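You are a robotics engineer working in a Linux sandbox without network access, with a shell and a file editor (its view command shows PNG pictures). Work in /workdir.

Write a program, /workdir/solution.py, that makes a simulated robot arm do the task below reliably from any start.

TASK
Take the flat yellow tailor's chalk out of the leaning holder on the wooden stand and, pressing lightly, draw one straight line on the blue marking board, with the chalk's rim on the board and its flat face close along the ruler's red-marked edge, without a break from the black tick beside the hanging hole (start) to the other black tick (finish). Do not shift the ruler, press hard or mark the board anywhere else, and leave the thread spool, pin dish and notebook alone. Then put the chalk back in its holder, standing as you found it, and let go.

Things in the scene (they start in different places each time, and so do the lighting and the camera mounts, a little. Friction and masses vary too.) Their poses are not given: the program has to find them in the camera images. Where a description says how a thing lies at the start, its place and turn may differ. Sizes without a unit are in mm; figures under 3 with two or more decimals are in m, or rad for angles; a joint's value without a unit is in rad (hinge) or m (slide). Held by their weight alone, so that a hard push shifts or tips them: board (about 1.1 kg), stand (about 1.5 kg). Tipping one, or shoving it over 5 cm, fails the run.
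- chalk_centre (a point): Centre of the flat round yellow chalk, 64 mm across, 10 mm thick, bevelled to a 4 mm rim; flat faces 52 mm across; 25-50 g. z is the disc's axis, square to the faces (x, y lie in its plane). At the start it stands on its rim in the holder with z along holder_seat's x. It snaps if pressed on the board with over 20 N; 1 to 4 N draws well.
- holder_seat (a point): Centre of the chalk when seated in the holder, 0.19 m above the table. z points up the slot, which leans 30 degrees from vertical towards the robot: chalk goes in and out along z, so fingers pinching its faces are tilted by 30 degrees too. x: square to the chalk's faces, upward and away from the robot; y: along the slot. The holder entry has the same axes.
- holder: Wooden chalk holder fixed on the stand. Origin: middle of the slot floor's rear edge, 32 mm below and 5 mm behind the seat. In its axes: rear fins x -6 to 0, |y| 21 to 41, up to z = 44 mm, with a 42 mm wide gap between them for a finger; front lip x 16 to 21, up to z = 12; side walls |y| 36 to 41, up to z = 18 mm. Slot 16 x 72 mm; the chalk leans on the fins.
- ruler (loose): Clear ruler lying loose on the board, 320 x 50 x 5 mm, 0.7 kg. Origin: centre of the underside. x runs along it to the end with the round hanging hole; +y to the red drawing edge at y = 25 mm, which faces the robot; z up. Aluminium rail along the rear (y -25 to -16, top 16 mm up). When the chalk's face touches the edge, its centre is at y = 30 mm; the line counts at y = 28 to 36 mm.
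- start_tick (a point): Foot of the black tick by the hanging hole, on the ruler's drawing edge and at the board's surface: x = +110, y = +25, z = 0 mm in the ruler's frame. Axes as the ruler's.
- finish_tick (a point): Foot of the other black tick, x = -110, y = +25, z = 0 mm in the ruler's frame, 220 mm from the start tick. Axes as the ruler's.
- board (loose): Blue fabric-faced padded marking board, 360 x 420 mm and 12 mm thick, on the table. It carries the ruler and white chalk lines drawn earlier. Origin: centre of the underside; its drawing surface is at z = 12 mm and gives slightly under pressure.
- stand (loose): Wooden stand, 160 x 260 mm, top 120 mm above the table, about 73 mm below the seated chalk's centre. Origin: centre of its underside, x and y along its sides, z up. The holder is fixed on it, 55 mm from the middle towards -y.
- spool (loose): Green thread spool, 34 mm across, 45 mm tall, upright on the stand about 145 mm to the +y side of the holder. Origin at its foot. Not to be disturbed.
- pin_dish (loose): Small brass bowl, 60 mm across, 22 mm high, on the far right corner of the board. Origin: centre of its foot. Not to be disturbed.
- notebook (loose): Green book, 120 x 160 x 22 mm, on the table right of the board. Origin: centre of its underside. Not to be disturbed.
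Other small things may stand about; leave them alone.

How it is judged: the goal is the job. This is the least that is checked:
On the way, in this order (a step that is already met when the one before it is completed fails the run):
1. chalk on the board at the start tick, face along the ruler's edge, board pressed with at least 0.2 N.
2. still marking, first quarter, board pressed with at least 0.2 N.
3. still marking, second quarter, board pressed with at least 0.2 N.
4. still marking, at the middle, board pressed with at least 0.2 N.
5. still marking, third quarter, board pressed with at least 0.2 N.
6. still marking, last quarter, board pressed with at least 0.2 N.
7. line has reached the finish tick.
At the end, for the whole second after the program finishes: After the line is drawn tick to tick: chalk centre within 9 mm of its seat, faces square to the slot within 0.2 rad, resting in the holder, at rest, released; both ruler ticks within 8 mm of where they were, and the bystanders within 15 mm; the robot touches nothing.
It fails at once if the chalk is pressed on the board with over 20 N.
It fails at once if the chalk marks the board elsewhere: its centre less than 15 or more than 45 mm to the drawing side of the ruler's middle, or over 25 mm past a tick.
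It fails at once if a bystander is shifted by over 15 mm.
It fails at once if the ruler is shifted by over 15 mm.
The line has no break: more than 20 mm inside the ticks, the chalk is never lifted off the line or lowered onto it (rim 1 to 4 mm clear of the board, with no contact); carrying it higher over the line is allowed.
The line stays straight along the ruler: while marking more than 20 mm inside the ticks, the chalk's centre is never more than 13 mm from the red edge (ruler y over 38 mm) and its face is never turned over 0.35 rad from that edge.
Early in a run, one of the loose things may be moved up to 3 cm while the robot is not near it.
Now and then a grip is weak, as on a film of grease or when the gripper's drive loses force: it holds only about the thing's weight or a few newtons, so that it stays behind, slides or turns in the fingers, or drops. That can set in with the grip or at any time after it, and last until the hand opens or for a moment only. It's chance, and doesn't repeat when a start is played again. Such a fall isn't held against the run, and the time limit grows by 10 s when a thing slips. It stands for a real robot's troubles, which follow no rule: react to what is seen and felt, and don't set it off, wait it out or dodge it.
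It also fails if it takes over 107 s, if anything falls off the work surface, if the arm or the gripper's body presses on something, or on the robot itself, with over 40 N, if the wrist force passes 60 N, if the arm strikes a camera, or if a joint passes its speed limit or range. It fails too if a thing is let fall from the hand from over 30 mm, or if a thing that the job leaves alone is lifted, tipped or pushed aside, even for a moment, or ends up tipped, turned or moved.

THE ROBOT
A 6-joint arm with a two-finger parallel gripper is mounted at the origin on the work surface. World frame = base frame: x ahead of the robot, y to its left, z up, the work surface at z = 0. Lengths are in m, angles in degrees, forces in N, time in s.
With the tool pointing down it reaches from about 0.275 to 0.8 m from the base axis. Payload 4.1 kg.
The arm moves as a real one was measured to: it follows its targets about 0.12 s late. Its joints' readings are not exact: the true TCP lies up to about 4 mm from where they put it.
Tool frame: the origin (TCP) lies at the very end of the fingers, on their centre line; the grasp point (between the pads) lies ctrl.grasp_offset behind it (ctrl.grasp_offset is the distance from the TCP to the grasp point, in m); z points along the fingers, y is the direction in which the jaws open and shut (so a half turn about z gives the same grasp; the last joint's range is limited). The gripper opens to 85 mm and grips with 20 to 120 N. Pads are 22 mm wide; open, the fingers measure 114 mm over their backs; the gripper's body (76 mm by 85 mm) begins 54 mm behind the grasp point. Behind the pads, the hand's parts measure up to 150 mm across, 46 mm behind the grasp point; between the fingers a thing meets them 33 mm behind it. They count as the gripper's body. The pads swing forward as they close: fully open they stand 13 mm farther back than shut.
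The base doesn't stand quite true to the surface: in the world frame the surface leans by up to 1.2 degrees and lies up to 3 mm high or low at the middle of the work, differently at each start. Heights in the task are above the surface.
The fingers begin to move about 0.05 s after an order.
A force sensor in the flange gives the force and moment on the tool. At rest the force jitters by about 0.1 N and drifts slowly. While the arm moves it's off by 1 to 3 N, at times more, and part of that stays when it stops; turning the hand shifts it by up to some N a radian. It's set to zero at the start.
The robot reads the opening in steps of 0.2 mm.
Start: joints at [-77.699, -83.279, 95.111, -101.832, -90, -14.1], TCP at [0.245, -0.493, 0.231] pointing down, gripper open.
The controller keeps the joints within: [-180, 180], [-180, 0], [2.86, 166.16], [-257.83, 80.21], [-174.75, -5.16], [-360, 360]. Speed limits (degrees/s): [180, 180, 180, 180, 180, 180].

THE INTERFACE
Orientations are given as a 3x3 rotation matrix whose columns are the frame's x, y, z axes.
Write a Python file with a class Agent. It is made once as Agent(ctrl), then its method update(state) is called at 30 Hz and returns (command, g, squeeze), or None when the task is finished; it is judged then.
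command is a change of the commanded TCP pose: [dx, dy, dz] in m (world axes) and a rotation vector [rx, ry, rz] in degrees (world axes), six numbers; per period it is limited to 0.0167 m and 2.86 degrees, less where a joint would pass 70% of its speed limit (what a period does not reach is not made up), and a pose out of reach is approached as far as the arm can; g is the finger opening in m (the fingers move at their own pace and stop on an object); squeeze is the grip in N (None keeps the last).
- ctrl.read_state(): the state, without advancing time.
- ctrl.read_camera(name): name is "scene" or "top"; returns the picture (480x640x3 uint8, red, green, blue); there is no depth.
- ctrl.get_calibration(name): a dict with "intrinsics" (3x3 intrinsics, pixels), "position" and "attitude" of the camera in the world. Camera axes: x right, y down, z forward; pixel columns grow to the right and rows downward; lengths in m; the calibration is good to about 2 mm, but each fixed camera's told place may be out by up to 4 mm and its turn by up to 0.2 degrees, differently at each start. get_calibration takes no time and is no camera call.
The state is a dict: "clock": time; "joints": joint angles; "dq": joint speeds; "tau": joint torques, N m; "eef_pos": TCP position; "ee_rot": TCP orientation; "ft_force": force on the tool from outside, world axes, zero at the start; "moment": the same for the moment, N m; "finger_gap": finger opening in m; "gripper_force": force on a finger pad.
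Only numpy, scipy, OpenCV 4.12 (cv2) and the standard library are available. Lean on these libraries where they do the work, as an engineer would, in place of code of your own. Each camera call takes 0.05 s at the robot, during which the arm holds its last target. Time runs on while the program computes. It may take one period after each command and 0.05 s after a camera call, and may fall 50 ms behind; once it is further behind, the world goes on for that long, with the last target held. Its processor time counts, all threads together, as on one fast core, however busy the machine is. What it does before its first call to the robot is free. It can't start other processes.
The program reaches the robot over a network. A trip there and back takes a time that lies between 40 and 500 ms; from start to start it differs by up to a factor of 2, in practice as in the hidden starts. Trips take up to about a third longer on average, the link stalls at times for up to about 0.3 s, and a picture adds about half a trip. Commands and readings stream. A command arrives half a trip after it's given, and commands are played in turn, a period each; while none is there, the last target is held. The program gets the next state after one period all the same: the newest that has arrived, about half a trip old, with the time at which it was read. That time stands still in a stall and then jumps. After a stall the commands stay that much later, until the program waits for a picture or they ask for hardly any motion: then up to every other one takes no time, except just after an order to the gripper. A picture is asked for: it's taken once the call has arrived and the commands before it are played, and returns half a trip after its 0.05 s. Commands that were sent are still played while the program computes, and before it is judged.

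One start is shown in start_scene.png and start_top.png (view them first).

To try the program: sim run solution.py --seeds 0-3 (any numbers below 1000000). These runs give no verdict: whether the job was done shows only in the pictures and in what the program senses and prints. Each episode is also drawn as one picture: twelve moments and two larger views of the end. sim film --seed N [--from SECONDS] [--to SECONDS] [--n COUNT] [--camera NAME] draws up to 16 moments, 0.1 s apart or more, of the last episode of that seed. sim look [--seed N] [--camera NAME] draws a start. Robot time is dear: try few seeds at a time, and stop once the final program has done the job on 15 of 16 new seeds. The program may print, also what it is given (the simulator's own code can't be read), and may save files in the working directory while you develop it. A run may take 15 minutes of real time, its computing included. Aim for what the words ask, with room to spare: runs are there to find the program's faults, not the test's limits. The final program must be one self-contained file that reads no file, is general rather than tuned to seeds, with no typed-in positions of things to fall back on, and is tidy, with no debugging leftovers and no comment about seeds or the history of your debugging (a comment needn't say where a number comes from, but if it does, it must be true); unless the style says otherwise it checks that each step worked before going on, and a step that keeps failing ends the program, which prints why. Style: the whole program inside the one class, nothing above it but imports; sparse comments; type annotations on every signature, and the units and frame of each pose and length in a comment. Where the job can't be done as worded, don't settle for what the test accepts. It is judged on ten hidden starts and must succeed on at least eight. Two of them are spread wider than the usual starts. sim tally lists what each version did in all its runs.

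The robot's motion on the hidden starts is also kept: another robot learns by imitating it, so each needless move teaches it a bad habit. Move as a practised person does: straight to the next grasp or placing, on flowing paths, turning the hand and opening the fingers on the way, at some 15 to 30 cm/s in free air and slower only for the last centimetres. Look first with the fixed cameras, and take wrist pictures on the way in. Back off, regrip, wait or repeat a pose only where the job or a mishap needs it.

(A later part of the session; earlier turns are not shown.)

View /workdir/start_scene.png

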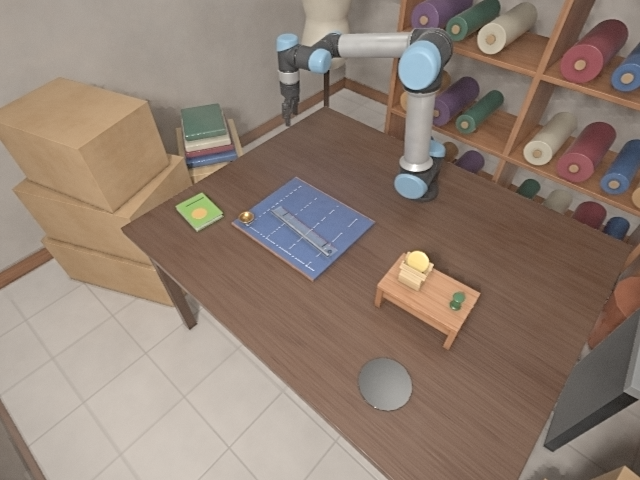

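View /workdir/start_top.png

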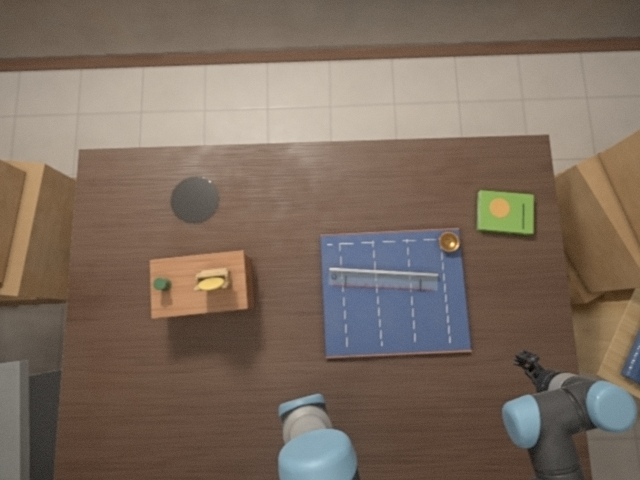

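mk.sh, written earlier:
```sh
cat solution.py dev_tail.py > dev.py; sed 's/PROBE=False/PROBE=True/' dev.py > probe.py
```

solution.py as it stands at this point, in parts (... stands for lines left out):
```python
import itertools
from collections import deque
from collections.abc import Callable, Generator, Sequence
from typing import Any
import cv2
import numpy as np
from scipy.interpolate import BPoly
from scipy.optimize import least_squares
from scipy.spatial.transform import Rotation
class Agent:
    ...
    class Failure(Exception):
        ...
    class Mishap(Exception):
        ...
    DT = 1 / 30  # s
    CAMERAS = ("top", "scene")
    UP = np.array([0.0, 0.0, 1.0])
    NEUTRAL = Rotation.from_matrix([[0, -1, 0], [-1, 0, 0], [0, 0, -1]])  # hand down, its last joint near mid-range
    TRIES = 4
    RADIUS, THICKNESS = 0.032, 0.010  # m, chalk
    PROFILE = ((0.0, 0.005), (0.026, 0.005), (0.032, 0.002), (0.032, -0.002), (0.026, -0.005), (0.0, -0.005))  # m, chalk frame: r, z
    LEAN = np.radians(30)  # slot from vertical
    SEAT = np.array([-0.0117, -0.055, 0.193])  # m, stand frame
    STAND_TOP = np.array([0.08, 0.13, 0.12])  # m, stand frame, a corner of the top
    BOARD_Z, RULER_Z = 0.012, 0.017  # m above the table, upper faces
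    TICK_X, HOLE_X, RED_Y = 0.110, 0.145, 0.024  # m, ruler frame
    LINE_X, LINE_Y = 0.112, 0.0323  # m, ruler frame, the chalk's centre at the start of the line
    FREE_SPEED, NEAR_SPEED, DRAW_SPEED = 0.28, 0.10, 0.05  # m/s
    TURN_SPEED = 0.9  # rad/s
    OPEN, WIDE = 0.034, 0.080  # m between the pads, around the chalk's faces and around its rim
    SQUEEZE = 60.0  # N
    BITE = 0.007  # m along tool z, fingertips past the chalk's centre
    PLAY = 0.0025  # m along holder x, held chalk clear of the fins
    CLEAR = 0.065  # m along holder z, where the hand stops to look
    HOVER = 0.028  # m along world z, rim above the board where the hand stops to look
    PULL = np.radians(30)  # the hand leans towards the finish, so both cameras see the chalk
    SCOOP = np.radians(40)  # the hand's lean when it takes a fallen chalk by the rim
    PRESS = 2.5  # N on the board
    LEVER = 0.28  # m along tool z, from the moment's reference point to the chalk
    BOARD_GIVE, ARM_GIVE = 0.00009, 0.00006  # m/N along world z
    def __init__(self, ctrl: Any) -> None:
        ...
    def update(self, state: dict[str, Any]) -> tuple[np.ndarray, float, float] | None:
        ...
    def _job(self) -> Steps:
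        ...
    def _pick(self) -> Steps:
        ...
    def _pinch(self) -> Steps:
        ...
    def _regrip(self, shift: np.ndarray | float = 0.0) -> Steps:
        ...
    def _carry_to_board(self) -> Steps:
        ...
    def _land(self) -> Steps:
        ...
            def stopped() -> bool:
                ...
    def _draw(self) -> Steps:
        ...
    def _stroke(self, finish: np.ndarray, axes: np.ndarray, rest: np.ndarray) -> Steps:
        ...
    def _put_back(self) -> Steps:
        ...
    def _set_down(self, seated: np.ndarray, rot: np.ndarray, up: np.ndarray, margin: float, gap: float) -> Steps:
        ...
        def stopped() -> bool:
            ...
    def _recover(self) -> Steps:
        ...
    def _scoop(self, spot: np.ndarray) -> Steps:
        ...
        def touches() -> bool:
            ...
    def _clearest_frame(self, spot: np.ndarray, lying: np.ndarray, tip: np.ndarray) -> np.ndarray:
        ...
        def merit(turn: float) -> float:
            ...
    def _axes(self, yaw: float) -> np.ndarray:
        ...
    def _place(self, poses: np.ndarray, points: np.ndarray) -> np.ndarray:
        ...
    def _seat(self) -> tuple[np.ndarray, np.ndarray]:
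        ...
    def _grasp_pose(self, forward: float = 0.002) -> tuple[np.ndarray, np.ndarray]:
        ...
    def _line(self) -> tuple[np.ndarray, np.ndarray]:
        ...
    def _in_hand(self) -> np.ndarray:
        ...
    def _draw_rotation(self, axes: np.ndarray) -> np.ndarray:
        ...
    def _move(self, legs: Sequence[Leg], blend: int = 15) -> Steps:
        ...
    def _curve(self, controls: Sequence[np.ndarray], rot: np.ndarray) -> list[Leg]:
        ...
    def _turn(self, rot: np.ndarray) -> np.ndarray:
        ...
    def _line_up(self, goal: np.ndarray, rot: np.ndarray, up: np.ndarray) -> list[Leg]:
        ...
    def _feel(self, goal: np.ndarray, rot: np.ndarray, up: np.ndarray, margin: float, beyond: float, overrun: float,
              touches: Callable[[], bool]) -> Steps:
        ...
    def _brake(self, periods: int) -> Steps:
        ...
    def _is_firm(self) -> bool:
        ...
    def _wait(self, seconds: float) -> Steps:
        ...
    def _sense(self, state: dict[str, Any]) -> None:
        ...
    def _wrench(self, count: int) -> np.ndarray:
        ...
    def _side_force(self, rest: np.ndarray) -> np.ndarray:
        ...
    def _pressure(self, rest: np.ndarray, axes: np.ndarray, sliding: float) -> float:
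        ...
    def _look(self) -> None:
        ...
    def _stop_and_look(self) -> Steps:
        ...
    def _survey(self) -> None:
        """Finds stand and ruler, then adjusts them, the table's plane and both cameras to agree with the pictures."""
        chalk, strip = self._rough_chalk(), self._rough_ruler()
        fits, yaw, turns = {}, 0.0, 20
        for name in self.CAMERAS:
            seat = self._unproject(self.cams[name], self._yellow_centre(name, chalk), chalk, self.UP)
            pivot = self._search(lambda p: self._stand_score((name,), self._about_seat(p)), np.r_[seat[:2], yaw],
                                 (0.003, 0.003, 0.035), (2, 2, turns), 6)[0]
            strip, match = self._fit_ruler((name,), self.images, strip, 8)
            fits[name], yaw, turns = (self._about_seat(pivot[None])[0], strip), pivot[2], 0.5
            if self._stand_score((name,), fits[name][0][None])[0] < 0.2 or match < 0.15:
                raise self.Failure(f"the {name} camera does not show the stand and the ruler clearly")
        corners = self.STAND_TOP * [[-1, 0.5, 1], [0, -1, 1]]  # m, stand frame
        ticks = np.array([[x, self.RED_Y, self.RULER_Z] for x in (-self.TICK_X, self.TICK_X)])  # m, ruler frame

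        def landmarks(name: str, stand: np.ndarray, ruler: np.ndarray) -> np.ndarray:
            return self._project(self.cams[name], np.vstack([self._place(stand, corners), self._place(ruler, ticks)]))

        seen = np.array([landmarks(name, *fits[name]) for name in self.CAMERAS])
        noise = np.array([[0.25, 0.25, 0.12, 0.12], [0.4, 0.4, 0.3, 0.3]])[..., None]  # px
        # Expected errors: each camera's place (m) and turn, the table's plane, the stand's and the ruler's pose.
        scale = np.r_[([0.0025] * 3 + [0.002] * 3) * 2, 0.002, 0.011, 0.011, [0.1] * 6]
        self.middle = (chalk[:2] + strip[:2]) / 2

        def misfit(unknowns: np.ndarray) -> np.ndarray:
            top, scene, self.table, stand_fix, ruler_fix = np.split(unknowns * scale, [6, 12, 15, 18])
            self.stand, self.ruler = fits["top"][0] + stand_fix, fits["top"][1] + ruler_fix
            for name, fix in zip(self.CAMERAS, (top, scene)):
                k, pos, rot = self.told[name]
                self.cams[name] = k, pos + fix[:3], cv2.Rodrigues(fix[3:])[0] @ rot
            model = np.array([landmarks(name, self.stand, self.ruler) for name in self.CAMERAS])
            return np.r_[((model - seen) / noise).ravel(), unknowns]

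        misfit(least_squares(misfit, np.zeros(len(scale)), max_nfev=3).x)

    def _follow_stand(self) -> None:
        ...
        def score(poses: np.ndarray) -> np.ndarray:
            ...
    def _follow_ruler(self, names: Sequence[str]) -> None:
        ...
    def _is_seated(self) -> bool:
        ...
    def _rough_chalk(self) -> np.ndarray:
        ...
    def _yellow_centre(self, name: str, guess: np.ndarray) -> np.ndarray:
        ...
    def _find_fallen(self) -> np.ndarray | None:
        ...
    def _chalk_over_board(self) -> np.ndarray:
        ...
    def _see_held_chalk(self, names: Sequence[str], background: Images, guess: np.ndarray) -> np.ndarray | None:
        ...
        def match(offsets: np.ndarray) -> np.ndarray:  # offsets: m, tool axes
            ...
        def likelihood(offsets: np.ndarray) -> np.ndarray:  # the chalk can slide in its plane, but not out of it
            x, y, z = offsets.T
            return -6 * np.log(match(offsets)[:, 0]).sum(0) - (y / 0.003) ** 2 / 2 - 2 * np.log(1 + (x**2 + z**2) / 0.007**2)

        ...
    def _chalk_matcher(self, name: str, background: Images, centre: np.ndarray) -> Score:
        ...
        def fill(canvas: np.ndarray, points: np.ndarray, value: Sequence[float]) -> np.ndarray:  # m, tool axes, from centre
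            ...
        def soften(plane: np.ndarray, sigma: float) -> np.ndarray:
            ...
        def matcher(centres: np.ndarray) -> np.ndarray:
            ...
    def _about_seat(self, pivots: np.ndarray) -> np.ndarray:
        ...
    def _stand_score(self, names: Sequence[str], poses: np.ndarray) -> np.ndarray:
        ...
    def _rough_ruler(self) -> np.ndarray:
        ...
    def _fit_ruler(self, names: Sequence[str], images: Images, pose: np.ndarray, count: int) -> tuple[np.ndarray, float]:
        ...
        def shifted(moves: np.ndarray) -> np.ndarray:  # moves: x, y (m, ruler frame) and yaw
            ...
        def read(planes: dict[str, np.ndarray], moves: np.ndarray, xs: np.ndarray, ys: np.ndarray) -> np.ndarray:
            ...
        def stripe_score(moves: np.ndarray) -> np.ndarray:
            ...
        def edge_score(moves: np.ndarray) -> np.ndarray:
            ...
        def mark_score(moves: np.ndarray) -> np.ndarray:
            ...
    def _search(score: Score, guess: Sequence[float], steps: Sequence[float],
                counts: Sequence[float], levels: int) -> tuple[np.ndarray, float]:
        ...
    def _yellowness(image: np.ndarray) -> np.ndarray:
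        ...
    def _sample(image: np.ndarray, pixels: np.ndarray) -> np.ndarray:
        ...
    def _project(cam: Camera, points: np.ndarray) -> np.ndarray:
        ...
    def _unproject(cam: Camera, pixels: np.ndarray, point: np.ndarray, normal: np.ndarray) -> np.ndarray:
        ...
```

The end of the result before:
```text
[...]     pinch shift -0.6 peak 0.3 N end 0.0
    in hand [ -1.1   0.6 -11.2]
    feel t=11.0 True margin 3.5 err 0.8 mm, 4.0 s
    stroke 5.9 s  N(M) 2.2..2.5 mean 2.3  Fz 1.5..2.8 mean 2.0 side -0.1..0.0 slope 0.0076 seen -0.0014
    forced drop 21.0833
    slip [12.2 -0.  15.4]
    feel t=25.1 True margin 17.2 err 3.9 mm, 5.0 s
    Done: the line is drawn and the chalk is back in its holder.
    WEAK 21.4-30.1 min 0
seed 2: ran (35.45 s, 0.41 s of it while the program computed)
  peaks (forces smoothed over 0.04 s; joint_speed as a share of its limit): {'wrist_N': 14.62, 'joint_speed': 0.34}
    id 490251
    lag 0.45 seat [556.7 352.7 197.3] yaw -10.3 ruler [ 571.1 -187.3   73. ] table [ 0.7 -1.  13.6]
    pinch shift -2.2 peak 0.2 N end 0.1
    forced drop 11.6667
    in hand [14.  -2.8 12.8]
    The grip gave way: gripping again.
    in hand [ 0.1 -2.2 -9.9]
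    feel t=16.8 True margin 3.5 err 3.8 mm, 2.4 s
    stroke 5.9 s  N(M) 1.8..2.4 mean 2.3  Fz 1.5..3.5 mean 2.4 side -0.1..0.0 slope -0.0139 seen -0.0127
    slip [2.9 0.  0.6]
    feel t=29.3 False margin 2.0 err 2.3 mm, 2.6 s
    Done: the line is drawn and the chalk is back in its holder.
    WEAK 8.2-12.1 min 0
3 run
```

```bash
cd /workdir; sed -n 1,440p solution.py
```

```bash
cd /workdir; sim run dev.py --seeds 100-107 | grep -v -e 'drawn,' -e printed
```

```text
import itertools
from collections import deque
from collections.abc import Callable, Generator, Sequence
from typing import Any

import cv2
import numpy as np
from scipy.interpolate import BPoly
from scipy.optimize import least_squares
from scipy.spatial.transform import Rotation


class Agent:
    """Takes the chalk from its holder, rules a line with it and puts it back.

    Lengths are in m, angles in rad and forces in N, in the world frame unless a comment says otherwise.
    A planar pose is (x, y, yaw) in the world frame. A rotation is a 3x3 matrix of axes in the world frame.
    """

    Camera = tuple[np.ndarray, np.ndarray, np.ndarray]  # intrinsics (px), position (m, world), attitude
    Images = dict[str, np.ndarray]
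    Leg = tuple[np.ndarray, np.ndarray, float]  # TCP position (m, world), TCP rotation, speed (m/s)
    Score = Callable[[np.ndarray], np.ndarray]  # one value for each row of trials
    Steps = Generator[None, None, Any]  # yields once per control period

    class Failure(Exception):
        """The job can't go on."""

    class Mishap(Exception):
        """A step went wrong; the job can go on once the chalk is found again."""

    DT = 1 / 30  # s
    CAMERAS = ("top", "scene")
    UP = np.array([0.0, 0.0, 1.0])
    NEUTRAL = Rotation.from_matrix([[0, -1, 0], [-1, 0, 0], [0, 0, -1]])  # hand down, its last joint near mid-range
    TRIES = 4

    RADIUS, THICKNESS = 0.032, 0.010  # m, chalk
    PROFILE = ((0.0, 0.005), (0.026, 0.005), (0.032, 0.002), (0.032, -0.002), (0.026, -0.005), (0.0, -0.005))  # m, chalk frame: r, z
    LEAN = np.radians(30)  # slot from vertical
    SEAT = np.array([-0.0117, -0.055, 0.193])  # m, stand frame
    STAND_TOP = np.array([0.08, 0.13, 0.12])  # m, stand frame, a corner of the top
    BOARD_Z, RULER_Z = 0.012, 0.017  # m above the table, upper faces
    TICK_X, HOLE_X, RED_Y = 0.110, 0.145, 0.024  # m, ruler frame
    LINE_X, LINE_Y = 0.112, 0.0323  # m, ruler frame, the chalk's centre at the start of the line

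    FREE_SPEED, NEAR_SPEED, DRAW_SPEED = 0.28, 0.10, 0.05  # m/s
    TURN_SPEED = 0.9  # rad/s
    OPEN, WIDE = 0.034, 0.080  # m between the pads, around the chalk's faces and around its rim
    SQUEEZE = 60.0  # N
    BITE = 0.007  # m along tool z, fingertips past the chalk's centre
    PLAY = 0.0025  # m along holder x, held chalk clear of the fins
    CLEAR = 0.065  # m along holder z, where the hand stops to look
    HOVER = 0.028  # m along world z, rim above the board where the hand stops to look
    PULL = np.radians(30)  # the hand leans towards the finish, so both cameras see the chalk
    SCOOP = np.radians(40)  # the hand's lean when it takes a fallen chalk by the rim
    PRESS = 2.5  # N on the board
    LEVER = 0.28  # m along tool z, from the moment's reference point to the chalk
    BOARD_GIVE, ARM_GIVE = 0.00009, 0.00006  # m/N along world z

    def __init__(self, ctrl: Any) -> None:
        self.ctrl = ctrl
        calibrations = {name: ctrl.get_calibration(name) for name in self.CAMERAS}
        self.told = {n: (c["intrinsics"], c["position"], c["attitude"]) for n, c in calibrations.items()}
        self.cams = dict(self.told)
        self.state = ctrl.read_state()
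        self.wrenches: deque[np.ndarray] = deque(maxlen=8)
        self.stale = 0  # periods without a new reading
        self.lag = 0.0  # s from a command to the reading that shows it
        self.pos, self.rot = self.state["eef_pos"].copy(), self.state["ee_rot"].copy()  # commanded TCP, m, world
        self.home = self.sent = self.pos, self.rot
        self.step = np.zeros(3)  # m, world, the last commanded move
        self.gap = 0.085  # m, commanded opening
        self.held = 0.0  # m, width of what the fingers hold
        self.weakened = False  # the grip has given way since the fingers last shut
        self.drawn = False
        self.table = np.zeros(3)  # surface height (m) at the middle of the work, slopes along world x and y
        self.middle = np.zeros(2)  # m, world xy
        self.stand, self.ruler = np.zeros(3), np.zeros(3)  # planar poses, as the cameras see them
        self.slot_bias = 0.0  # m along holder x, seat as felt less seat as seen
        self.images: dict[str, np.ndarray] = {}
        self.bare_board, self.bare_holder = self.images, self.images  # pictures with the hand elsewhere
        self.job = self._job()

    def update(self, state: dict[str, Any]) -> tuple[np.ndarray, float, float] | None:
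        self.stale = self.stale + 1 if state["clock"] <= self.state["clock"] else 0
        self._sense(state)
        self.weakened |= bool(self.held) and not self._is_firm()
        try:
            if state["finger_gap"] < self.held - 0.006:
                self.held = 0.0
                self.job.throw(self.Mishap("the chalk slipped out of the fingers"))
            else:
                next(self.job)
        except StopIteration:
            return None
        except self.Failure as reason:
            print(f"Stopped: {reason}.")
            return None
        self.step = self.pos - self.sent[0]
        turn = Rotation.from_matrix(self.rot @ self.sent[1].T).as_rotvec(degrees=True)
        self.sent = self.pos, self.rot
        return np.r_[self.step, turn], self.gap, self.SQUEEZE

    # The job

    def _job(self) -> Steps:
        clock = self.state["clock"]
        self._look()
        self.lag = (self.state["clock"] - clock) / 3 + 0.22  # two pictures take about three round trips
        self._survey()
        self.bare_board = self.bare_holder = self.images
        for attempt in range(self.TRIES):
            try:
                if attempt:
                    yield from self._recover()
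                if not self.drawn:
                    yield from self._pick()
                    yield from self._carry_to_board()
                    yield from self._draw()
                    yield from self._put_back()
                print("Done: the line is drawn and the chalk is back in its holder.")
                return
            except self.Mishap as mishap:
                print(f"Mishap: {mishap}.")
        raise self.Failure(f"{self.TRIES} tries went wrong")

    def _pick(self) -> Steps:
        self.gap = self.OPEN
        grasp, rot = self._grasp_pose()
        up = -rot[:, 2]
        above = grasp + self.CLEAR * up
        distance = np.linalg.norm(above - self.pos)
        if distance > 0.005:
            halfway = (self.pos + above) / 2
            if distance > 0.3:  # bow the path away from the base
                halfway[:2] *= max(1.0, 0.5 / np.linalg.norm(halfway[:2]))
            halfway[2] = max(halfway[2], above[2])
            yield from self._move(self._curve([self.pos, halfway, above + min(distance / 4, 0.065) * up, above], rot))
            yield from self._stop_and_look()
            self._follow_stand()
            self._follow_ruler(self.CAMERAS)
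            self.bare_board = self.images
            if not self._is_seated():
                raise self.Mishap("the chalk is not seated in its holder")
        grasp, rot = self._grasp_pose()
        yield from self._move(self._line_up(grasp, rot, -rot[:, 2]) + [(grasp, rot, self.NEAR_SPEED)], 11)
        yield from self._pinch()
        self.slot_bias = (self.pos - self._seat()[0]) @ -rot[:, 1] - self.PLAY

    def _pinch(self) -> Steps:
        """Closes on the chalk's faces; the first touch tells where they are, and the hand centres on them."""
        across, start = -self.rot[:, 1], self.pos
        rest, shift, play, touched = None, 0.0, 0.0, 0  # shift, play: m along holder x
        for _ in range(round((1.6 + self.lag) / self.DT)):
            gap, pad = self.state["finger_gap"], self.state["gripper_force"]
            self.gap = max(self.gap - 0.022 * self.DT, 0.0)
            if rest is None and gap < self.OPEN - 0.003:
                rest = self._wrench(2)
            if rest is not None and not self.stale and (touched or pad > 0.05):
                touched += 1
                if touched == 1:
                    play = (gap - self.THICKNESS) / 2
                elif touched <= 4 and self._side_force(rest) @ across > 0.7:
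                    shift = self.PLAY + play
                elif touched == 2:
                    shift = self.PLAY - play
            lacking = shift - (self.pos - start) @ across
            self.pos = self.pos + across * np.clip(lacking, -0.001, 0.001)
            yield
            if self._is_firm() and abs(lacking) < 0.001 or gap < 0.004:
                break
        if abs(self.state["finger_gap"] - self.THICKNESS) > 0.002:
            raise self.Mishap("the fingers did not close on the chalk's faces")
        self.gap, self.held, self.weakened = 0.0, self.THICKNESS, False

    def _regrip(self, shift: np.ndarray | float = 0.0) -> Steps:
        """Opens and shuts the fingers while holder or board carries the chalk; the hand moves by shift (m, world)."""
        print("The grip gave way: gripping again.")
        goal = self.pos + shift
        for room in (0.006, 0.012, 0.02):  # m
            self.gap = self.THICKNESS + room
            yield from self._move([(goal, self.rot, self.NEAR_SPEED)], 4 + round(400 * room))
            self.gap = 0.0
            yield from self._wait(self.lag + 0.25)
            if self._is_firm():
                self.weakened = False
                return
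        raise self.Failure("the grip stays weak")

    def _carry_to_board(self) -> Steps:
        start, axes = self._line()
        rot, grasp = self._draw_rotation(axes), (self.pos, self.rot, self.NEAR_SPEED)
        up = -self.rot[:, 2]
        out, hover = self.pos + 0.05 * up, start + self.HOVER * self.UP + self.BITE * rot[:, 2]
        legs = [(out, self.rot, 0.12)] + self._curve([out, out + 0.05 * up, np.r_[hover[:2], out[2]], hover], rot)
        for _ in range(self.TRIES):
            if not self._is_firm():
                yield from self._regrip()
            for _ in self._move(legs):
                yield
                if not self._is_firm() and np.linalg.norm(self.pos - grasp[0]) < 0.018:
                    yield from self._brake(4)
                    yield from self._move([grasp], 7)
                    yield from self._wait(self.lag)
                    break
            else:
                return
        raise self.Failure("the grip gives way each time the chalk is lifted")

    def _land(self) -> Steps:
        """Sets the chalk on the board at the start tick; returns the wrench that was felt in free air."""
        hover = self.pos, self.rot, self.NEAR_SPEED
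        for attempt in range(self.TRIES):
            yield from self._stop_and_look()
            if not attempt:
                self.bare_holder = self.images
                self._follow_ruler(("scene",))
            start, axes = self._line()
            chalk, rot = self._chalk_over_board(), self._draw_rotation(axes)
            landing = self.pos + start - chalk
            slid = self.rot @ ((chalk - self._in_hand()) @ self.rot * [1, 0, 1])
            if np.linalg.norm(slid) > 0.013 or chalk[2] - start[2] < 0.01:
                lowered = self.pos - max(chalk[2] - start[2] - 0.008, 0.0) * self.UP
                yield from self._move([(lowered, self.rot, 0.03)], 7)
                yield from self._regrip(slid)
                yield from self._move([hover], 9)
                continue
            if np.linalg.norm((landing - self.pos)[:2]) > 0.012:
                hover = landing + self.HOVER * self.UP, rot, self.NEAR_SPEED
                yield from self._move([hover], 9)
                yield from self._wait(self.lag)
            rest, firm = self._wrench(1), self._is_firm()

            def stopped() -> bool:
                pressure, height = self._pressure(rest, axes, 0.0), self.pos[2] - landing[2]
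                if pressure < 0.25:
                    rest[:] += 0.08 * (self._wrench(1) - rest)
                return pressure > 0.6 and height < 0.018 or not self._is_firm() and (firm or height < 0.0)

            # A chalk that may have slid is placed less surely, so the slow approach starts this much higher (m).
            doubt = 0.005 if self.weakened else max(np.linalg.norm(slid) - 0.007, 0.0)
            if not (yield from self._feel(landing, rot, self.UP, 0.0035 + doubt, 0.012, 0.0007, stopped)):
                raise self.Mishap("the chalk did not press on the board")
            if self._is_firm() or self.pos[2] - landing[2] < 0.004:
                return rest
        raise self.Failure("the chalk keeps sliding in the fingers")

    def _draw(self) -> Steps:
        rest = yield from self._land()
        start, axes = self._line()
        finish, holds = (self.pos - 2 * self.LINE_X * axes[:, 0])[:2], True
        for _ in range(self.TRIES):
            if not (holds and self._is_firm()):
                yield from self._regrip()
                yield from self._stop_and_look()
                behind = (self._chalk_over_board() - start) @ axes[:, 0] + 2 * self.LINE_X
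                finish = (self.pos - max(behind, 0.001) * axes[:, 0])[:2]
            holds = yield from self._stroke(finish, axes, rest)
            if holds:
                self.drawn = True
                return
        raise self.Failure("the chalk keeps slipping on the line")

    def _stroke(self, finish: np.ndarray, axes: np.ndarray, rest: np.ndarray) -> Steps:
        """Draws until the TCP is over finish (m, world xy); returns False, standing still, if the grip gives way.

        A Kalman filter learns the surface's height and slope from the pressure.
        """
        ahead = -axes[:, 0] * [1, 1, 0] / np.linalg.norm(axes[:2, 0])
        away = np.cross(ahead, self.UP)
        origin = self.pos * [1, 1, 0]
        length = (finish - origin[:2]) @ ahead[:2]
        surface = np.array([self.state["eef_pos"][2], -axes[2, 0]])  # TCP's world z at bare contact (m), its slope
        spread = np.diag([0.0003, 0.008]) ** 2
        sent = seen = speed = side = 0.0  # m along the line, m/s, m away from the ruler
        slack = 0.0  # s with too little pressure
        while True:
            if not self.stale:
                moved = (self.state["eef_pos"] - origin) @ ahead - seen
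                seen += moved
                press = self._pressure(rest, axes, np.clip(seen / 0.001, 0.0, 1.0))
                slack = slack + self.DT if press < 0.6 * self.PRESS else 0.0
                advance = np.array([[1.0, moved], [0.0, 1.0]])
                surface = advance @ surface
                spread = advance @ spread @ advance.T + np.diag([0.000012**2, 0.01**2 * abs(moved)])
                gain = spread[0] / (spread[0, 0] + 0.0001**2)
                surface += gain * (self.state["eef_pos"][2] + press * self.BOARD_GIVE - surface[0])
                surface[1] = np.clip(surface[1], -0.03, 0.03)
                spread -= np.outer(gain, spread[0])
                if seen > 0.003 and self._side_force(rest) @ away > 0.5:  # give way to the ruler
                    side = min(max(side, (self.state["eef_pos"] - origin) @ away + 0.0008), 0.004)
            holds = self._is_firm() and slack < 1.0 + self.lag
            if holds and seen > length - 0.001 or not holds and speed == 0.0:
                return holds
            limit = min(self.DRAW_SPEED, 0.015 + 1.4 * max(seen, 0.0), np.sqrt(0.2 * max(length - sent, 0.0)))
            speed = min(speed + 0.05 * self.DT, limit) if holds else max(speed - 0.4 * self.DT, 0.0)
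            sent = min(sent + speed * self.DT, length)
            height = surface[0] + surface[1] * (sent - seen) - self.PRESS * (self.BOARD_GIVE + self.ARM_GIVE)
            self.pos = origin + sent * ahead + side * away + height * self.UP
            yield

    def _put_back(self) -> Steps:
        seated, rot = self._grasp_pose(0.0)
        up, across = -rot[:, 2], -rot[:, 1]
        above, lifted = seated + self.CLEAR * up, self.pos + 0.02 * self.UP
        arc = [lifted, np.r_[lifted[:2], above[2]], above + 0.07 * up, above]
        yield from self._move([(lifted, self.rot, 0.12)] + self._curve(arc, rot))
        yield from self._stop_and_look()
        expected = self._seat()[0] + self.CLEAR * up + self.PLAY * across
        centre = self._see_held_chalk(("scene",), self.bare_holder, expected)
        self._follow_stand()
        seated, rot = self._grasp_pose(0.0)
        margin = 0.02 if centre is None else 0.006 if self.weakened else 0.002
        if centre is not None and np.linalg.norm(slip := centre - expected) > 0.005:
            aside = slip - (slip @ up) * up  # finger and chalk share the sideways misfit
            seated, margin = seated - slip + 0.4 * aside, 0.005 + np.linalg.norm(aside)
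        yield from self._set_down(seated, rot, up, margin, self.OPEN)

    def _set_down(self, seated: np.ndarray, rot: np.ndarray, up: np.ndarray, margin: float, gap: float) -> Steps:
        """Slides the chalk down the slot, lets go and checks it; seated is the expected TCP position (m, world)."""
        if legs := self._line_up(seated, rot, up):
            yield from self._move(legs, 9)
        rest = self._wrench(1)

        def stopped() -> bool:
            pushed = (self._wrench(2) - rest)[:3] @ up > 3.0 or np.linalg.norm(self._side_force(rest)) > 2.0
            return pushed and (self.pos - seated) @ up < 0.04

        yield from self._feel(seated, rot, up, margin, 0.0, 0.002, stopped)
        self.gap, self.held = gap, 0.0
        yield from self._wait(0.2)
        yield from self._move([(self.pos - self.CLEAR * rot[:, 2], rot, 0.16)])
        yield from self._stop_and_look()
        if not self._is_seated():
            raise self.Mishap("the chalk is not seated in its holder")

    # After a mishap

    def _recover(self) -> Steps:
        """Frees the hand, finds the chalk and, if it fell, stands it in its holder again."""
        if self.held:
            yield from self._put_back()
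            return
        self.gap = self.WIDE if self.gap > self.OPEN else self.OPEN
        yield from self._brake(8)
        seat = self._seat()[0]
        if np.linalg.norm(self.pos - seat) < 0.05 or self.pos[2] < 0.1:
            yield from self._move([(self.pos - self.CLEAR * self.rot[:, 2], self.rot, 0.15)])
        yield from self._stop_and_look()
        self._follow_stand()
        if self._is_seated():
            return
        spot = self._find_fallen()
        if spot is None:
            high = np.r_[self.pos[:2], self.home[0][2] + 0.1]
            yield from self._move(self._curve([self.pos, high, self.home[0]], self.home[1]))
            yield from self._stop_and_look()
            if self._is_seated():
                return
            spot = self._find_fallen()
        if spot is None:
            raise self.Failure("the fallen chalk is not seen")
        yield from self._scoop(spot)

    def _scoop(self, spot: np.ndarray) -> Steps:
        """Takes the chalk that lies flat on spot (m, world) by its rim and stands it in the holder."""
        seat, axes = self._seat()
        lying = Rotation.from_euler("y", np.pi - self.SCOOP).as_matrix()  # the hand in the chalk's axes
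        tip = 0.011 * np.array([np.cos(self.SCOOP), 0, np.sin(self.SCOOP)])  # m, chalk axes, TCP from the pads' low corner
        swing = np.array([0.006, 0.0105])  # m along tool z, pads behind the TCP on the rim and when wide open
        frame = self._clearest_frame(spot, lying, tip)
        lying = min(lying, lying * [-1, -1, 1], key=lambda hand: np.linalg.norm(self._turn(frame @ hand)))
        rot = frame @ lying
        down = spot + frame @ tip + swing[1] * rot[:, 2]
        self.gap = self.WIDE
        above = down + 0.035 * self.UP
        cruise = max(self.pos[2], seat[2] + 0.08)
        yield from self._move(self._curve([self.pos, np.r_[self.pos[:2], cruise], np.r_[above[:2], cruise], above], rot))
        yield from self._wait(self.lag)
        rest = self._wrench(3)

        def touches() -> bool:
            pushed = np.linalg.norm(self._side_force(rest)) > 1.0 or self.state["gripper_force"] > 0.5
            return pushed and self.pos[2] < down[2] + 0.025

        if not (yield from self._feel(down, rot, self.UP, 0.006, 0.016, 0.0018, touches)):
            raise self.Mishap("the fingers found no surface beside the chalk")
        closing = self.state["eef_pos"] - (swing[1] - swing[0]) * rot[:, 2] + 0.001 * self.UP
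        yield from self._move([(closing, rot, 0.05)], 5)
        for self.gap in np.linspace(self.WIDE, 0.045, 22):
            yield
        yield from self._wait(self.lag + 0.1)
        if abs(self.state["finger_gap"] - 2 * self.RADIUS) > 0.009:
            raise self.Mishap("the fingers missed the chalk's rim")
        self.held = self.state["finger_gap"]
        standing = np.c_[-axes[:, 2], axes[:, 1], axes[:, 0]]  # the chalk's axes in the slot
        rot = standing @ lying
        seated = seat + (self.slot_bias + self.PLAY + 0.001 - 0.004) * axes[:, 0] + standing @ tip + swing[0] * rot[:, 2]
        above = seated + self.CLEAR * axes[:, 2]
        lifted = self.pos + 0.03 * self.UP
        arc = [lifted, np.r_[lifted[:2], above[2] + 0.08], above + 0.08 * axes[:, 2], above]
        yield from self._move([(lifted, self.rot, 0.1)] + self._curve(arc, rot))
        yield from self._wait(self.lag)
        yield from self._set_down(seated + 0.006 * axes[:, 2], rot, axes[:, 2], 0.006, self.WIDE)

    def _clearest_frame(self, spot: np.ndarray, lying: np.ndarray, tip: np.ndarray) -> np.ndarray:
        """Axes for the chalk lying on spot (m, world) in which the hand keeps clearest of stand, holder and ruler."""
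        sections = ((0.011, 0.05, -0.01), (0.015, 0.06, -0.04), (0.02, 0.075, -0.065), (0.04, 0.045, -0.09),
                    (0.045, 0.045, -0.16), (0.06, 0.06, -0.24), (0.0, 0.0, -0.27))  # m, tool frame: half x, half y, z
        hand = np.array([(x * w, y * h, z) for x in (-1, 0, 1) for y in (-1, -0.7, 0.7, 1) for w, h, z in sections])
        # Planar pose, then centre and half size (m, own frame).
        boxes = ((self.stand, (0, 0, 0.05), (0.08, 0.13, 0.05 if spot[2] > 0.06 else 0.07)),
                 (self.stand, (0, -0.055, 0.16), (0.035, 0.041, 0.045)), (self.stand, (0, 0.09, 0.14), (0.07, 0.03, 0.025)),
                 (self.ruler, (0, 0, 0.012), (0.16, 0.025, 0.012)))
        facing = self.stand[2] + np.pi

        def merit(turn: float) -> float:
            points = spot + (tip + hand @ lying.T) @ self._axes(facing + turn).T
            room = min(np.linalg.norm(np.maximum(np.abs(
                (points - self._place(pose, np.array([centre]))) @ self._axes(pose[2])) - half, 0), axis=1).min()
                for pose, centre, half in boxes)
            wrist = np.linalg.norm(points[-1, :2])  # m from the base axis
            return min(room, 0.018) - 0.002 * abs(turn) - max(0.33 - wrist, wrist - 0.76, 0.0)

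        return self._axes(facing + max(np.radians(np.arange(-180, 180, 10)), key=merit))

    # Poses of the things

    def _axes(self, yaw: float) -> np.ndarray:
        """Axes of a thing that stands on the table."""
        return (Rotation.from_rotvec([self.table[2], -self.table[1], 0]) * Rotation.from_euler("z", yaw)).as_matrix()

    def _place(self, poses: np.ndarray, points: np.ndarray) -> np.ndarray:
        """World positions (m) of points (m, own frame, z above the table) of a thing at each of the planar poses."""
        x, y, yaw = np.moveaxis(poses, -1, 0)[..., None]
        px, py, pz = points.T
        foot = np.stack([x + np.cos(yaw) * px - np.sin(yaw) * py, y + np.sin(yaw) * px + np.cos(yaw) * py], -1)
        height = self.table[0] + (foot - self.middle) @ self.table[1:] + pz
        return np.concatenate([foot - pz[:, None] * self.table[1:], height[..., None]], -1)
```

```text
seed 100: ran (31.54 s, 0.26 s of it while the program computed)
  peaks (forces smoothed over 0.04 s; joint_speed as a share of its limit): {'wrist_N': 3.21, 'joint_speed': 0.37}
    id 072061
    lag 0.46 seat [453.3 180.6 192.6] yaw -6.0 ruler [ 502.7 -267.4   77.4] table [-0.2 -0.6 -1. ]
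    pinch shift 0.3 peak 0.3 N end 0.3
    in hand [ -1.1   0.9 -11.6]
    feel t=10.9 True margin 3.5 err -0.1 mm, 4.8 s
    stroke 5.9 s  N(M) 2.1..3.1 mean 2.7  Fz 2.2..3.8 mean 2.8 side -0.1..0.0 slope 0.0030 seen 0.0011
    slip [ 1.1 -0.  -2.6]
    feel t=25.6 False margin 2.0 err 1.9 mm, 2.5 s
    Done: the line is drawn and the chalk is back in its holder.
seed 101: ran (29.97 s, 0.32 s of it while the program computed)
  peaks (forces smoothed over 0.04 s; joint_speed as a share of its limit): {'wrist_N': 2.79, 'joint_speed': 0.32}
    id 173786
    lag 0.41 seat [558.9 232.7 190.8] yaw 4.9 ruler [669.4 -64.6 114.1] table [-0.5  5.1 -9.1]
    pinch shift -6.7 peak 0.5 N end 0.3
    The grip gave way: gripping again.
    in hand [ -0.5  -6.1 -14.8]
    feel t=12.3 True margin 3.5 err 2.4 mm, 2.9 s
    stroke 5.7 s  N(M) 2.4..3.1 mean 2.7  Fz 1.6..2.9 mean 2.3 side -0.1..0.1 slope 0.0139 seen 0.0104
    slip [ 1.5  0.  -2.6]
    feel t=24.4 False margin 2.0 err 1.4 mm, 2.3 s
    Done: the line is drawn and the chalk is back in its holder.
    WEAK 7.8-8.4 min 2
seed 102: ran (30.38 s, 0.26 s of it while the program computed)
  peaks (forces smoothed over 0.04 s; joint_speed as a share of its limit): {'wrist_N': 2.89, 'joint_speed': 0.35}
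    id 800831
    lag 0.40 seat [481.8 191.7 195.4] yaw -4.3 ruler [ 529.9 -199.9   77.9] table [0.6 0.6 9.1]
    pinch shift -3.0 peak 0.4 N end 0.1
    in hand [ 0.1 -0.8 -9. ]
    feel t=10.3 True margin 3.5 err -1.7 mm, 5.1 s
    stroke 5.8 s  N(M) 2.1..2.8 mean 2.6  Fz 2.0..3.2 mean 2.6 side -0.1..0.0 slope -0.0119 seen -0.0090
    slip [ 2.1 -0.  -1. ]
    feel t=24.9 False margin 2.0 err 1.5 mm, 2.2 s
    Done: the line is drawn and the chalk is back in its holder.
seed 103: ran (32.27 s, 0.26 s of it while the program computed)
  peaks (forces smoothed over 0.04 s; joint_speed as a share of its limit): {'wrist_N': 2.79, 'joint_speed': 0.31}
    id 937894
    lag 0.39 seat [527.  195.8 193.4] yaw 6.7 ruler [ 509.8 -239.1   55.4] table [ 0.6  7.3 -1.6]
    pinch shift -5.6 peak 0.3 N end 0.1
    The grip gave way: gripping again.
    in hand [-5.3 -1.3 -8.7]
    feel t=12.4 True margin 3.5 err -1.2 mm, 4.7 s
    stroke 6.0 s  N(M) 2.0..2.6 mean 2.4  Fz 1.6..3.0 mean 2.3 side -0.2..0.1 slope -0.0067 seen -0.0029
    slip [-0.1 -0.  -2.6]
    feel t=26.8 False margin 2.0 err 1.5 mm, 2.2 s
    Done: the line is drawn and the chalk is back in its holder.
    WEAK 7.6-8.2 min 22
seed 104: ran (30.05 s, 0.28 s of it while the program computed)
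  peaks (forces smoothed over 0.04 s; joint_speed as a share of its limit): {'wrist_N': 2.85, 'joint_speed': 0.29}
    id 570062
    lag 0.46 seat [619.2 244.9 193. ] yaw 0.8 ruler [ 544.8 -160.8   68.3] table [-0.3 -2.5  1.5]
    pinch shift 1.5 peak 0.3 N end 0.2
    in hand [ -3.   -0.7 -12.6]
    feel t=11.2 True margin 3.5 err 2.9 mm, 2.9 s
    stroke 5.9 s  N(M) 1.8..2.6 mean 2.4  Fz 1.8..3.2 mean 2.3 side -0.1..0.0 slope -0.0060 seen -0.0005
    slip [ 1.  -0.  -1.8]
    feel t=24.0 False margin 2.0 err 1.8 mm, 2.6 s
    Done: the line is drawn and the chalk is back in its holder.
seed 105: ran (27.08 s, 0.19 s of it while the program computed)
  peaks (forces smoothed over 0.04 s; joint_speed as a share of its limit): {'wrist_N': 3.05, 'joint_speed': 0.31}
    id 565671
    lag 0.37 seat [604.7 270.5 194.7] yaw 6.4 ruler [599.8 -86.8 102.5] table [0.9 5.6 4.1]
    pinch shift -3.0 peak 0.2 N end 0.2
    in hand [  0.1  -4.6 -10.4]
    feel t=10.2 True margin 3.5 err 2.8 mm, 2.4 s
    stroke 5.7 s  N(M) 2.4..3.1 mean 2.7  Fz 2.2..3.3 mean 2.8 side -0.2..-0.0 slope -0.0015 seen -0.0027
    slip [ 1.4 -0.  -0.2]
    feel t=21.7 False margin 2.0 err 1.8 mm, 2.2 s
    Done: the line is drawn and the chalk is back in its holder.
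seed 106: ran (28.88 s, 0.28 s of it while the program computed)
  peaks (forces smoothed over 0.04 s; joint_speed as a share of its limit): {'wrist_N': 2.47, 'joint_speed': 0.4}
    id 200490
    lag 0.43 seat [441.7 187.3 195. ] yaw -12.2 ruler [ 610.2 -201.8   82. ] table [ 0.7 -3.7  4.9]
    pinch shift -4.4 peak 0.3 N end 0.1
    in hand [  0.3  -1.7 -14.1]
    feel t=10.7 True margin 3.5 err 2.6 mm, 2.9 s
    stroke 5.9 s  N(M) 1.7..2.4 mean 2.2  Fz 1.6..2.8 mean 2.3 side -0.0..0.1 slope -0.0138 seen -0.0043
    slip [ 2.9  0.  -3. ]
    feel t=23.2 False margin 2.0 err 1.5 mm, 2.4 s
    Done: the line is drawn and the chalk is back in its holder.
seed 107: ran (29.15 s, 0.18 s of it while the program computed)
  peaks (forces smoothed over 0.04 s; joint_speed as a share of its limit): {'wrist_N': 3.29, 'joint_speed': 0.39}
    id 258406
    lag 0.39 seat [494.9 190.8 190.8] yaw -8.1 ruler [ 440.7 -219.5   65. ] table [-0.5  3.9 -9.1]
    pinch shift -2.0 peak 0.3 N end 0.0
    in hand [  0.3  -4.3 -10.5]
    feel t=10.2 True margin 3.5 err -0.7 mm, 4.3 s
    stroke 5.7 s  N(M) 2.3..3.2 mean 2.8  Fz 1.8..3.0 mean 2.5 side -0.2..-0.1 slope 0.0079 seen 0.0066
    slip [ 2.9  0.  -0.5]
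    feel t=23.8 False margin 2.0 err 1.4 mm, 2.2 s
    Done: the line is drawn and the chalk is back in its holder.
8 run
```

```bash
cd /workdir; python3 - <<'E'
s=open('/workdir/solution.py').read()
def rep(a,b):
    global s
    assert s.count(a)==1,a
    s=s.replace(a,b)
rep("0.112, 0.0323","0.112, 0.032")
rep("OPEN, WIDE = 0.034","OPEN, WIDE = 0.036")
rep("self.gap = max(self.gap - 0.022 * self.DT, 0.0)","self.gap = max(self.gap - 0.024 * self.DT, 0.0)")
rep("if rest is None and gap < self.OPEN - 0.003:","if rest is None and gap < self.OPEN - 0.002:")
rep("(y / 0.003) ** 2","(y / 0.004) ** 2")
rep('''    PROFILE = ((0.0, 0.005), (0.026, 0.005), (0.032, 0.002), (0.032, -0.002), (0.026, -0.005), (0.0, -0.005))  # m, chalk frame: r, z
''','''    PROFILE = ((0.0, 0.005), (0.026, 0.005), (0.032, 0.002),
               (0.032, -0.002), (0.026, -0.005), (0.0, -0.005))  # m, chalk frame: radius, z
''')
rep('''        for _ in range(self.TRIES):
            if not self._is_firm():
                yield from self._regrip()
            for _ in self._move(legs):
                yield
                if not self._is_firm() and np.linalg.norm(self.pos - grasp[0]) < 0.018:
''','''        for _attempt in range(self.TRIES):
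            if not self._is_firm():
                yield from self._regrip()
            for _ in self._move(legs):
                yield
                if not self._is_firm() and np.linalg.norm(self.pos - grasp[0]) < 0.018:  # still in the slot
''')
rep('''            if np.linalg.norm(slid) > 0.013 or chalk[2] - start[2] < 0.01:
''','''            if np.linalg.norm(slid) > 0.013 or chalk[2] - start[2] < 0.01:  # take it afresh off the board
''')
rep("self._in_hand()) @ self.rot * [1, 0, 1])","self._in_hand()) @ self.rot * [1, 0, 1])  # m, world")
rep("return pressure > 0.6 and height < 0.018 or not self._is_firm() and (firm or height < 0.0)","return (pressure > 0.6 and height < 0.018) or (not self._is_firm() and (firm or height < 0.0))")
rep("if holds and seen > length - 0.001 or not holds and speed == 0.0:","if (seen > length - 0.001) if holds else (speed == 0.0):")
rep("if self._is_firm() and abs(lacking) < 0.001 or gap < 0.004:","if (self._is_firm() and abs(lacking) < 0.001) or gap < 0.004:")
rep('''                behind = (self._chalk_over_board() - start) @ axes[:, 0] + 2 * self.LINE_X
                finish = (self.pos - max(behind, 0.001) * axes[:, 0])[:2]
''','''                left = (self._chalk_over_board() - start) @ axes[:, 0] + 2 * self.LINE_X  # m along ruler x
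                finish = (self.pos - max(left, 0.001) * axes[:, 0])[:2]
''')
rep("0.006 if self.weakened else 0.002\n","0.006 if self.weakened else 0.002  # m along holder z\n")
rep('''        tip = 0.011 * np.array([np.cos(self.SCOOP), 0, np.sin(self.SCOOP)])  # m, chalk axes, TCP from the pads' low corner
''','''        tip = 0.011 * np.array([np.cos(self.SCOOP), 0, np.sin(self.SCOOP)])  # m, chalk axes, pads' low corner to TCP
''')
rep('''        lying = min(lying, lying * [-1, -1, 1], key=lambda hand: np.linalg.norm(self._turn(frame @ hand)))
''','''        if np.linalg.norm(self._turn(frame @ lying * [-1, -1, 1])) < np.linalg.norm(self._turn(frame @ lying)):
            lying = lying * [-1, -1, 1]
''')
rep('''        yield from self._move(self._curve([self.pos, np.r_[self.pos[:2], cruise], np.r_[above[:2], cruise], above], rot))
''','''        arc = [self.pos, np.r_[self.pos[:2], cruise], np.r_[above[:2], cruise], above]
        yield from self._move(self._curve(arc, rot))
''')
rep('''        for self.gap in np.linspace(self.WIDE, 0.045, 22):
''','''        for gap in np.linspace(self.WIDE, 0.045, 22):
            self.gap = gap
''')
rep('''        seated = seat + (self.slot_bias + self.PLAY + 0.001 - 0.004) * axes[:, 0] + standing @ tip + swing[0] * rot[:, 2]
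        above = seated + self.CLEAR * axes[:, 2]
''','''        corner = np.array([self.slot_bias - 0.0005, 0, 0.006])  # m, holder axes, seat to the pads' low corner
        seated = seat + axes @ corner + standing @ tip + swing[0] * rot[:, 2]
        above = seated + (self.CLEAR - corner[2]) * axes[:, 2]
''')
rep("self._set_down(seated + 0.006 * axes[:, 2], rot","self._set_down(seated, rot")
rep('''            yield from self._move(self._curve([self.pos, halfway, above + min(distance / 4, 0.065) * up, above], rot))
''','''            arc = [self.pos, halfway, above + min(distance / 4, self.CLEAR) * up, above]
            yield from self._move(self._curve(arc, rot))
''')
rep('''                 (self.stand, (0, -0.055, 0.16), (0.035, 0.041, 0.045)), (self.stand, (0, 0.09, 0.14), (0.07, 0.03, 0.025)),
''','''                 (self.stand, (0, -0.055, 0.16), (0.035, 0.041, 0.045)),
                 (self.stand, (0, 0.09, 0.14), (0.07, 0.03, 0.025)),
''')
rep("        # Planar pose, then centre and half size (m, own frame).","        # Stand, holder, spool's end of the stand, ruler: planar pose, then centre and half size (m, own frame).")
rep("keeps clearest of stand, holder and ruler.","keeps clearest of the things.")
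rep('''            pivot = self._search(lambda p: self._stand_score((name,), self._about_seat(p)), np.r_[seat[:2], yaw],
                                 (0.003, 0.003, 0.035), (2, 2, turns), 6)[0]
''','''
            def score(pivots: np.ndarray) -> np.ndarray:
                return self._stand_score((name,), self._about_seat(pivots))

            pivot, edges = self._search(score, np.r_[seat[:2], yaw], (0.003, 0.003, 0.035), (2, 2, turns), 6)
''')
rep("if self._stand_score((name,), fits[name][0][None])[0] < 0.2 or match < 0.15:","if edges < 0.2 or match < 0.15:")
open('/workdir/solution.py','w').write(s)
E
sed -n '/# Poses of the things/,$p' solution.py | sed -n '1,$p' > /tmp/tail.txt; grep -n lambda solution.py; awk 'length>120{print FNR": "$0}' solution.py
cat > force_tail.py <<'E'

Dev=Agent
class Agent(Dev):
    def _survey(s):
        super()._survey()
        if s.id=='072061': s.stand=s.stand+[.022,-.018,.1]
        if s.id=='570062': s.slot_bias=-.006
        if s.id=='800831': s.ruler=s.ruler+[-.02,.02,.08]
    def _draw(s):
        yield from super()._draw()
        if s.id=='800831': s.stand=s.stand+[.025,.015,-.1]
E
sh mk.sh; cat dev.py force_tail.py > force.py; sim run force.py --seeds 100,102,104 | grep -v -e 'drawn,' -e printed
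```

```text
631:             old, new = (self._project(self.cams[name], self._place(p, outline)).astype(np.float32) for p in (self.ruler, pose))
633:             self.bare_board = {**self.bare_board, name: cv2.warpPerspective(image, cv2.getPerspectiveTransform(old, new), image.shape[1::-1])}
639:         if np.median(self._yellowness(self._sample(self.images["scene"], self._project(self.cams["scene"], face)[None]))) < 0.035:
646:         grid = np.stack(np.meshgrid(np.arange(0.15, 0.9, 0.004), np.arange(-0.3, 0.7, 0.004), self.SEAT[2:]), -1)[:, :, 0]
647:         views = [self._yellowness(self._sample(self.images[n], self._project(self.cams[n], grid))) for n in self.CAMERAS]
664:         count, labels, stats, centres = cv2.connectedComponentsWithStats(cv2.morphologyEx(yellow, cv2.MORPH_OPEN, np.ones((5, 5))))
695:             return -6 * np.log(match(offsets)[:, 0]).sum(0) - (y / 0.004) ** 2 / 2 - 2 * np.log(1 + (x**2 + z**2) / 0.007**2)
710:         def fill(canvas: np.ndarray, points: np.ndarray, value: Sequence[float]) -> np.ndarray:  # m, tool axes, from centre
715:             return cv2.GaussianBlur(plane, (0, 0), sigma * fine)[fine // 2::fine, fine // 2::fine].reshape(-1, *plane.shape[2:])
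722:                     facet = np.array([(r * np.cos(t), h, r * np.sin(t)) for r, h in ((r0, h0), (r1, h1)) for t in (a, b)])
762:         """How well the edges of the stand's top show at each planar pose; edges with a side face in view are left out."""
769:             inner, outer = (self._sample(self.images[name], self._project(self.cams[name], self._place(poses, edge + d * outward)))
796:     def _fit_ruler(self, names: Sequence[str], images: Images, pose: np.ndarray, count: int) -> tuple[np.ndarray, float]:
812:             return (np.tanh((v[:, 1] - np.maximum(v[:, 0], v[:, 2])) / 10) + np.tanh((w[:, 2] - w[:, 0]) / 20)).mean(1) / 2
818:             return (np.tanh((v[:, 1] + v[:, 2] - v[:, 0] - v[:, 3]) / 40) + 0.4 * np.tanh((w[:, 0] - w[:, 1]) / 30)).mean(1)
823:             hole = read(grey, moves, self.HOLE_X + np.array([-0.011, -0.005, 0.005, 0.011]), np.linspace(-0.003, 0.003, 3))
seed 100: ran (30.67 s, 0.07 s of it while the program computed)
  peaks (forces smoothed over 0.04 s; joint_speed as a share of its limit): {'wrist_N': 3.42, 'joint_speed': 0.37}
    id 072061
    lag 0.46 seat [453.3 180.6 192.6] yaw -6.0 ruler [ 502.7 -267.4   77.4] table [-0.2 -0.6 -1. ]
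    STAND moved t=4.8 [-22.   18.7  -5.8]
    pinch shift 0.2 peak 0.2 N end 0.1
    in hand [ -0.1   1.2 -13.4]
    feel t=11.1 True margin 3.5 err 1.4 mm, 3.8 s
    stroke 5.9 s  N(M) 2.3..3.2 mean 2.7  Fz 2.1..3.7 mean 2.8 side -0.2..1.0 slope 0.0028 seen 0.0011
    slip [ 1.5  0.  -2.9]
    feel t=24.7 False margin 2.0 err 1.8 mm, 2.5 s
    Done: the line is drawn and the chalk is back in its holder.
seed 102: ran (32.06 s, 0.32 s of it while the program computed)
  peaks (forces smoothed over 0.04 s; joint_speed as a share of its limit): {'wrist_N': 10.75, 'joint_speed': 0.35}
    id 800831
    lag 0.40 seat [481.8 191.7 195.4] yaw -4.3 ruler [ 529.9 -199.9   77.9] table [0.6 0.6 9.1]
    RULER moved t=4.6 [ 17.3 -19.9 -11.6]
    pinch shift -3.4 peak 0.3 N end 0.1
    RULER moved t=10.3 [ 0.4 -0.1  0. ]
    in hand [ 0.8 -1.4 -8.3]
    feel t=10.3 True margin 3.5 err 2.5 mm, 2.8 s
    stroke 3.8 s  N(M) -0.0..2.6 mean 1.2  Fz -0.5..4.1 mean 1.2 side -0.0..0.2 slope -0.0154 seen -0.0088
    The grip gave way: gripping again.
    in hand [ 1.1 -1.7 -9.6]
    stroke 3.0 s  N(M) 2.2..2.8 mean 2.6  Fz 1.8..2.9 mean 2.6 side -0.1..0.0 slope -0.0037 seen -0.0088
    slip [ 3.9  0.  -0.1]
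    STAND moved t=26.1 [-25.2 -16.1   5.7]
    feel t=26.7 False margin 2.0 err 1.7 mm, 2.1 s
    Done: the line is drawn and the chalk is back in its holder.
seed 104: ran (30.15 s, 0.11 s of it while the program computed)
  peaks (forces smoothed over 0.04 s; joint_speed as a share of its limit): {'wrist_N': 11.57, 'joint_speed': 0.29}
    id 570062
    lag 0.46 seat [619.2 244.9 193. ] yaw 0.8 ruler [ 544.8 -160.8   68.3] table [-0.3 -2.5  1.5]
    pinch shift 7.4 peak 9.3 N end 1.8
    in hand [ -2.4  -0.7 -12.2]
    feel t=11.1 True margin 3.5 err 2.4 mm, 3.2 s
    stroke 5.9 s  N(M) 1.9..2.6 mean 2.4  Fz 1.6..3.5 mean 2.2 side -0.1..0.0 slope -0.0058 seen -0.0005
    slip [ 1.  -0.  -1.6]
    feel t=24.2 False margin 2.0 err 2.0 mm, 2.4 s
    Done: the line is drawn and the chalk is back in its holder.
3 run
```

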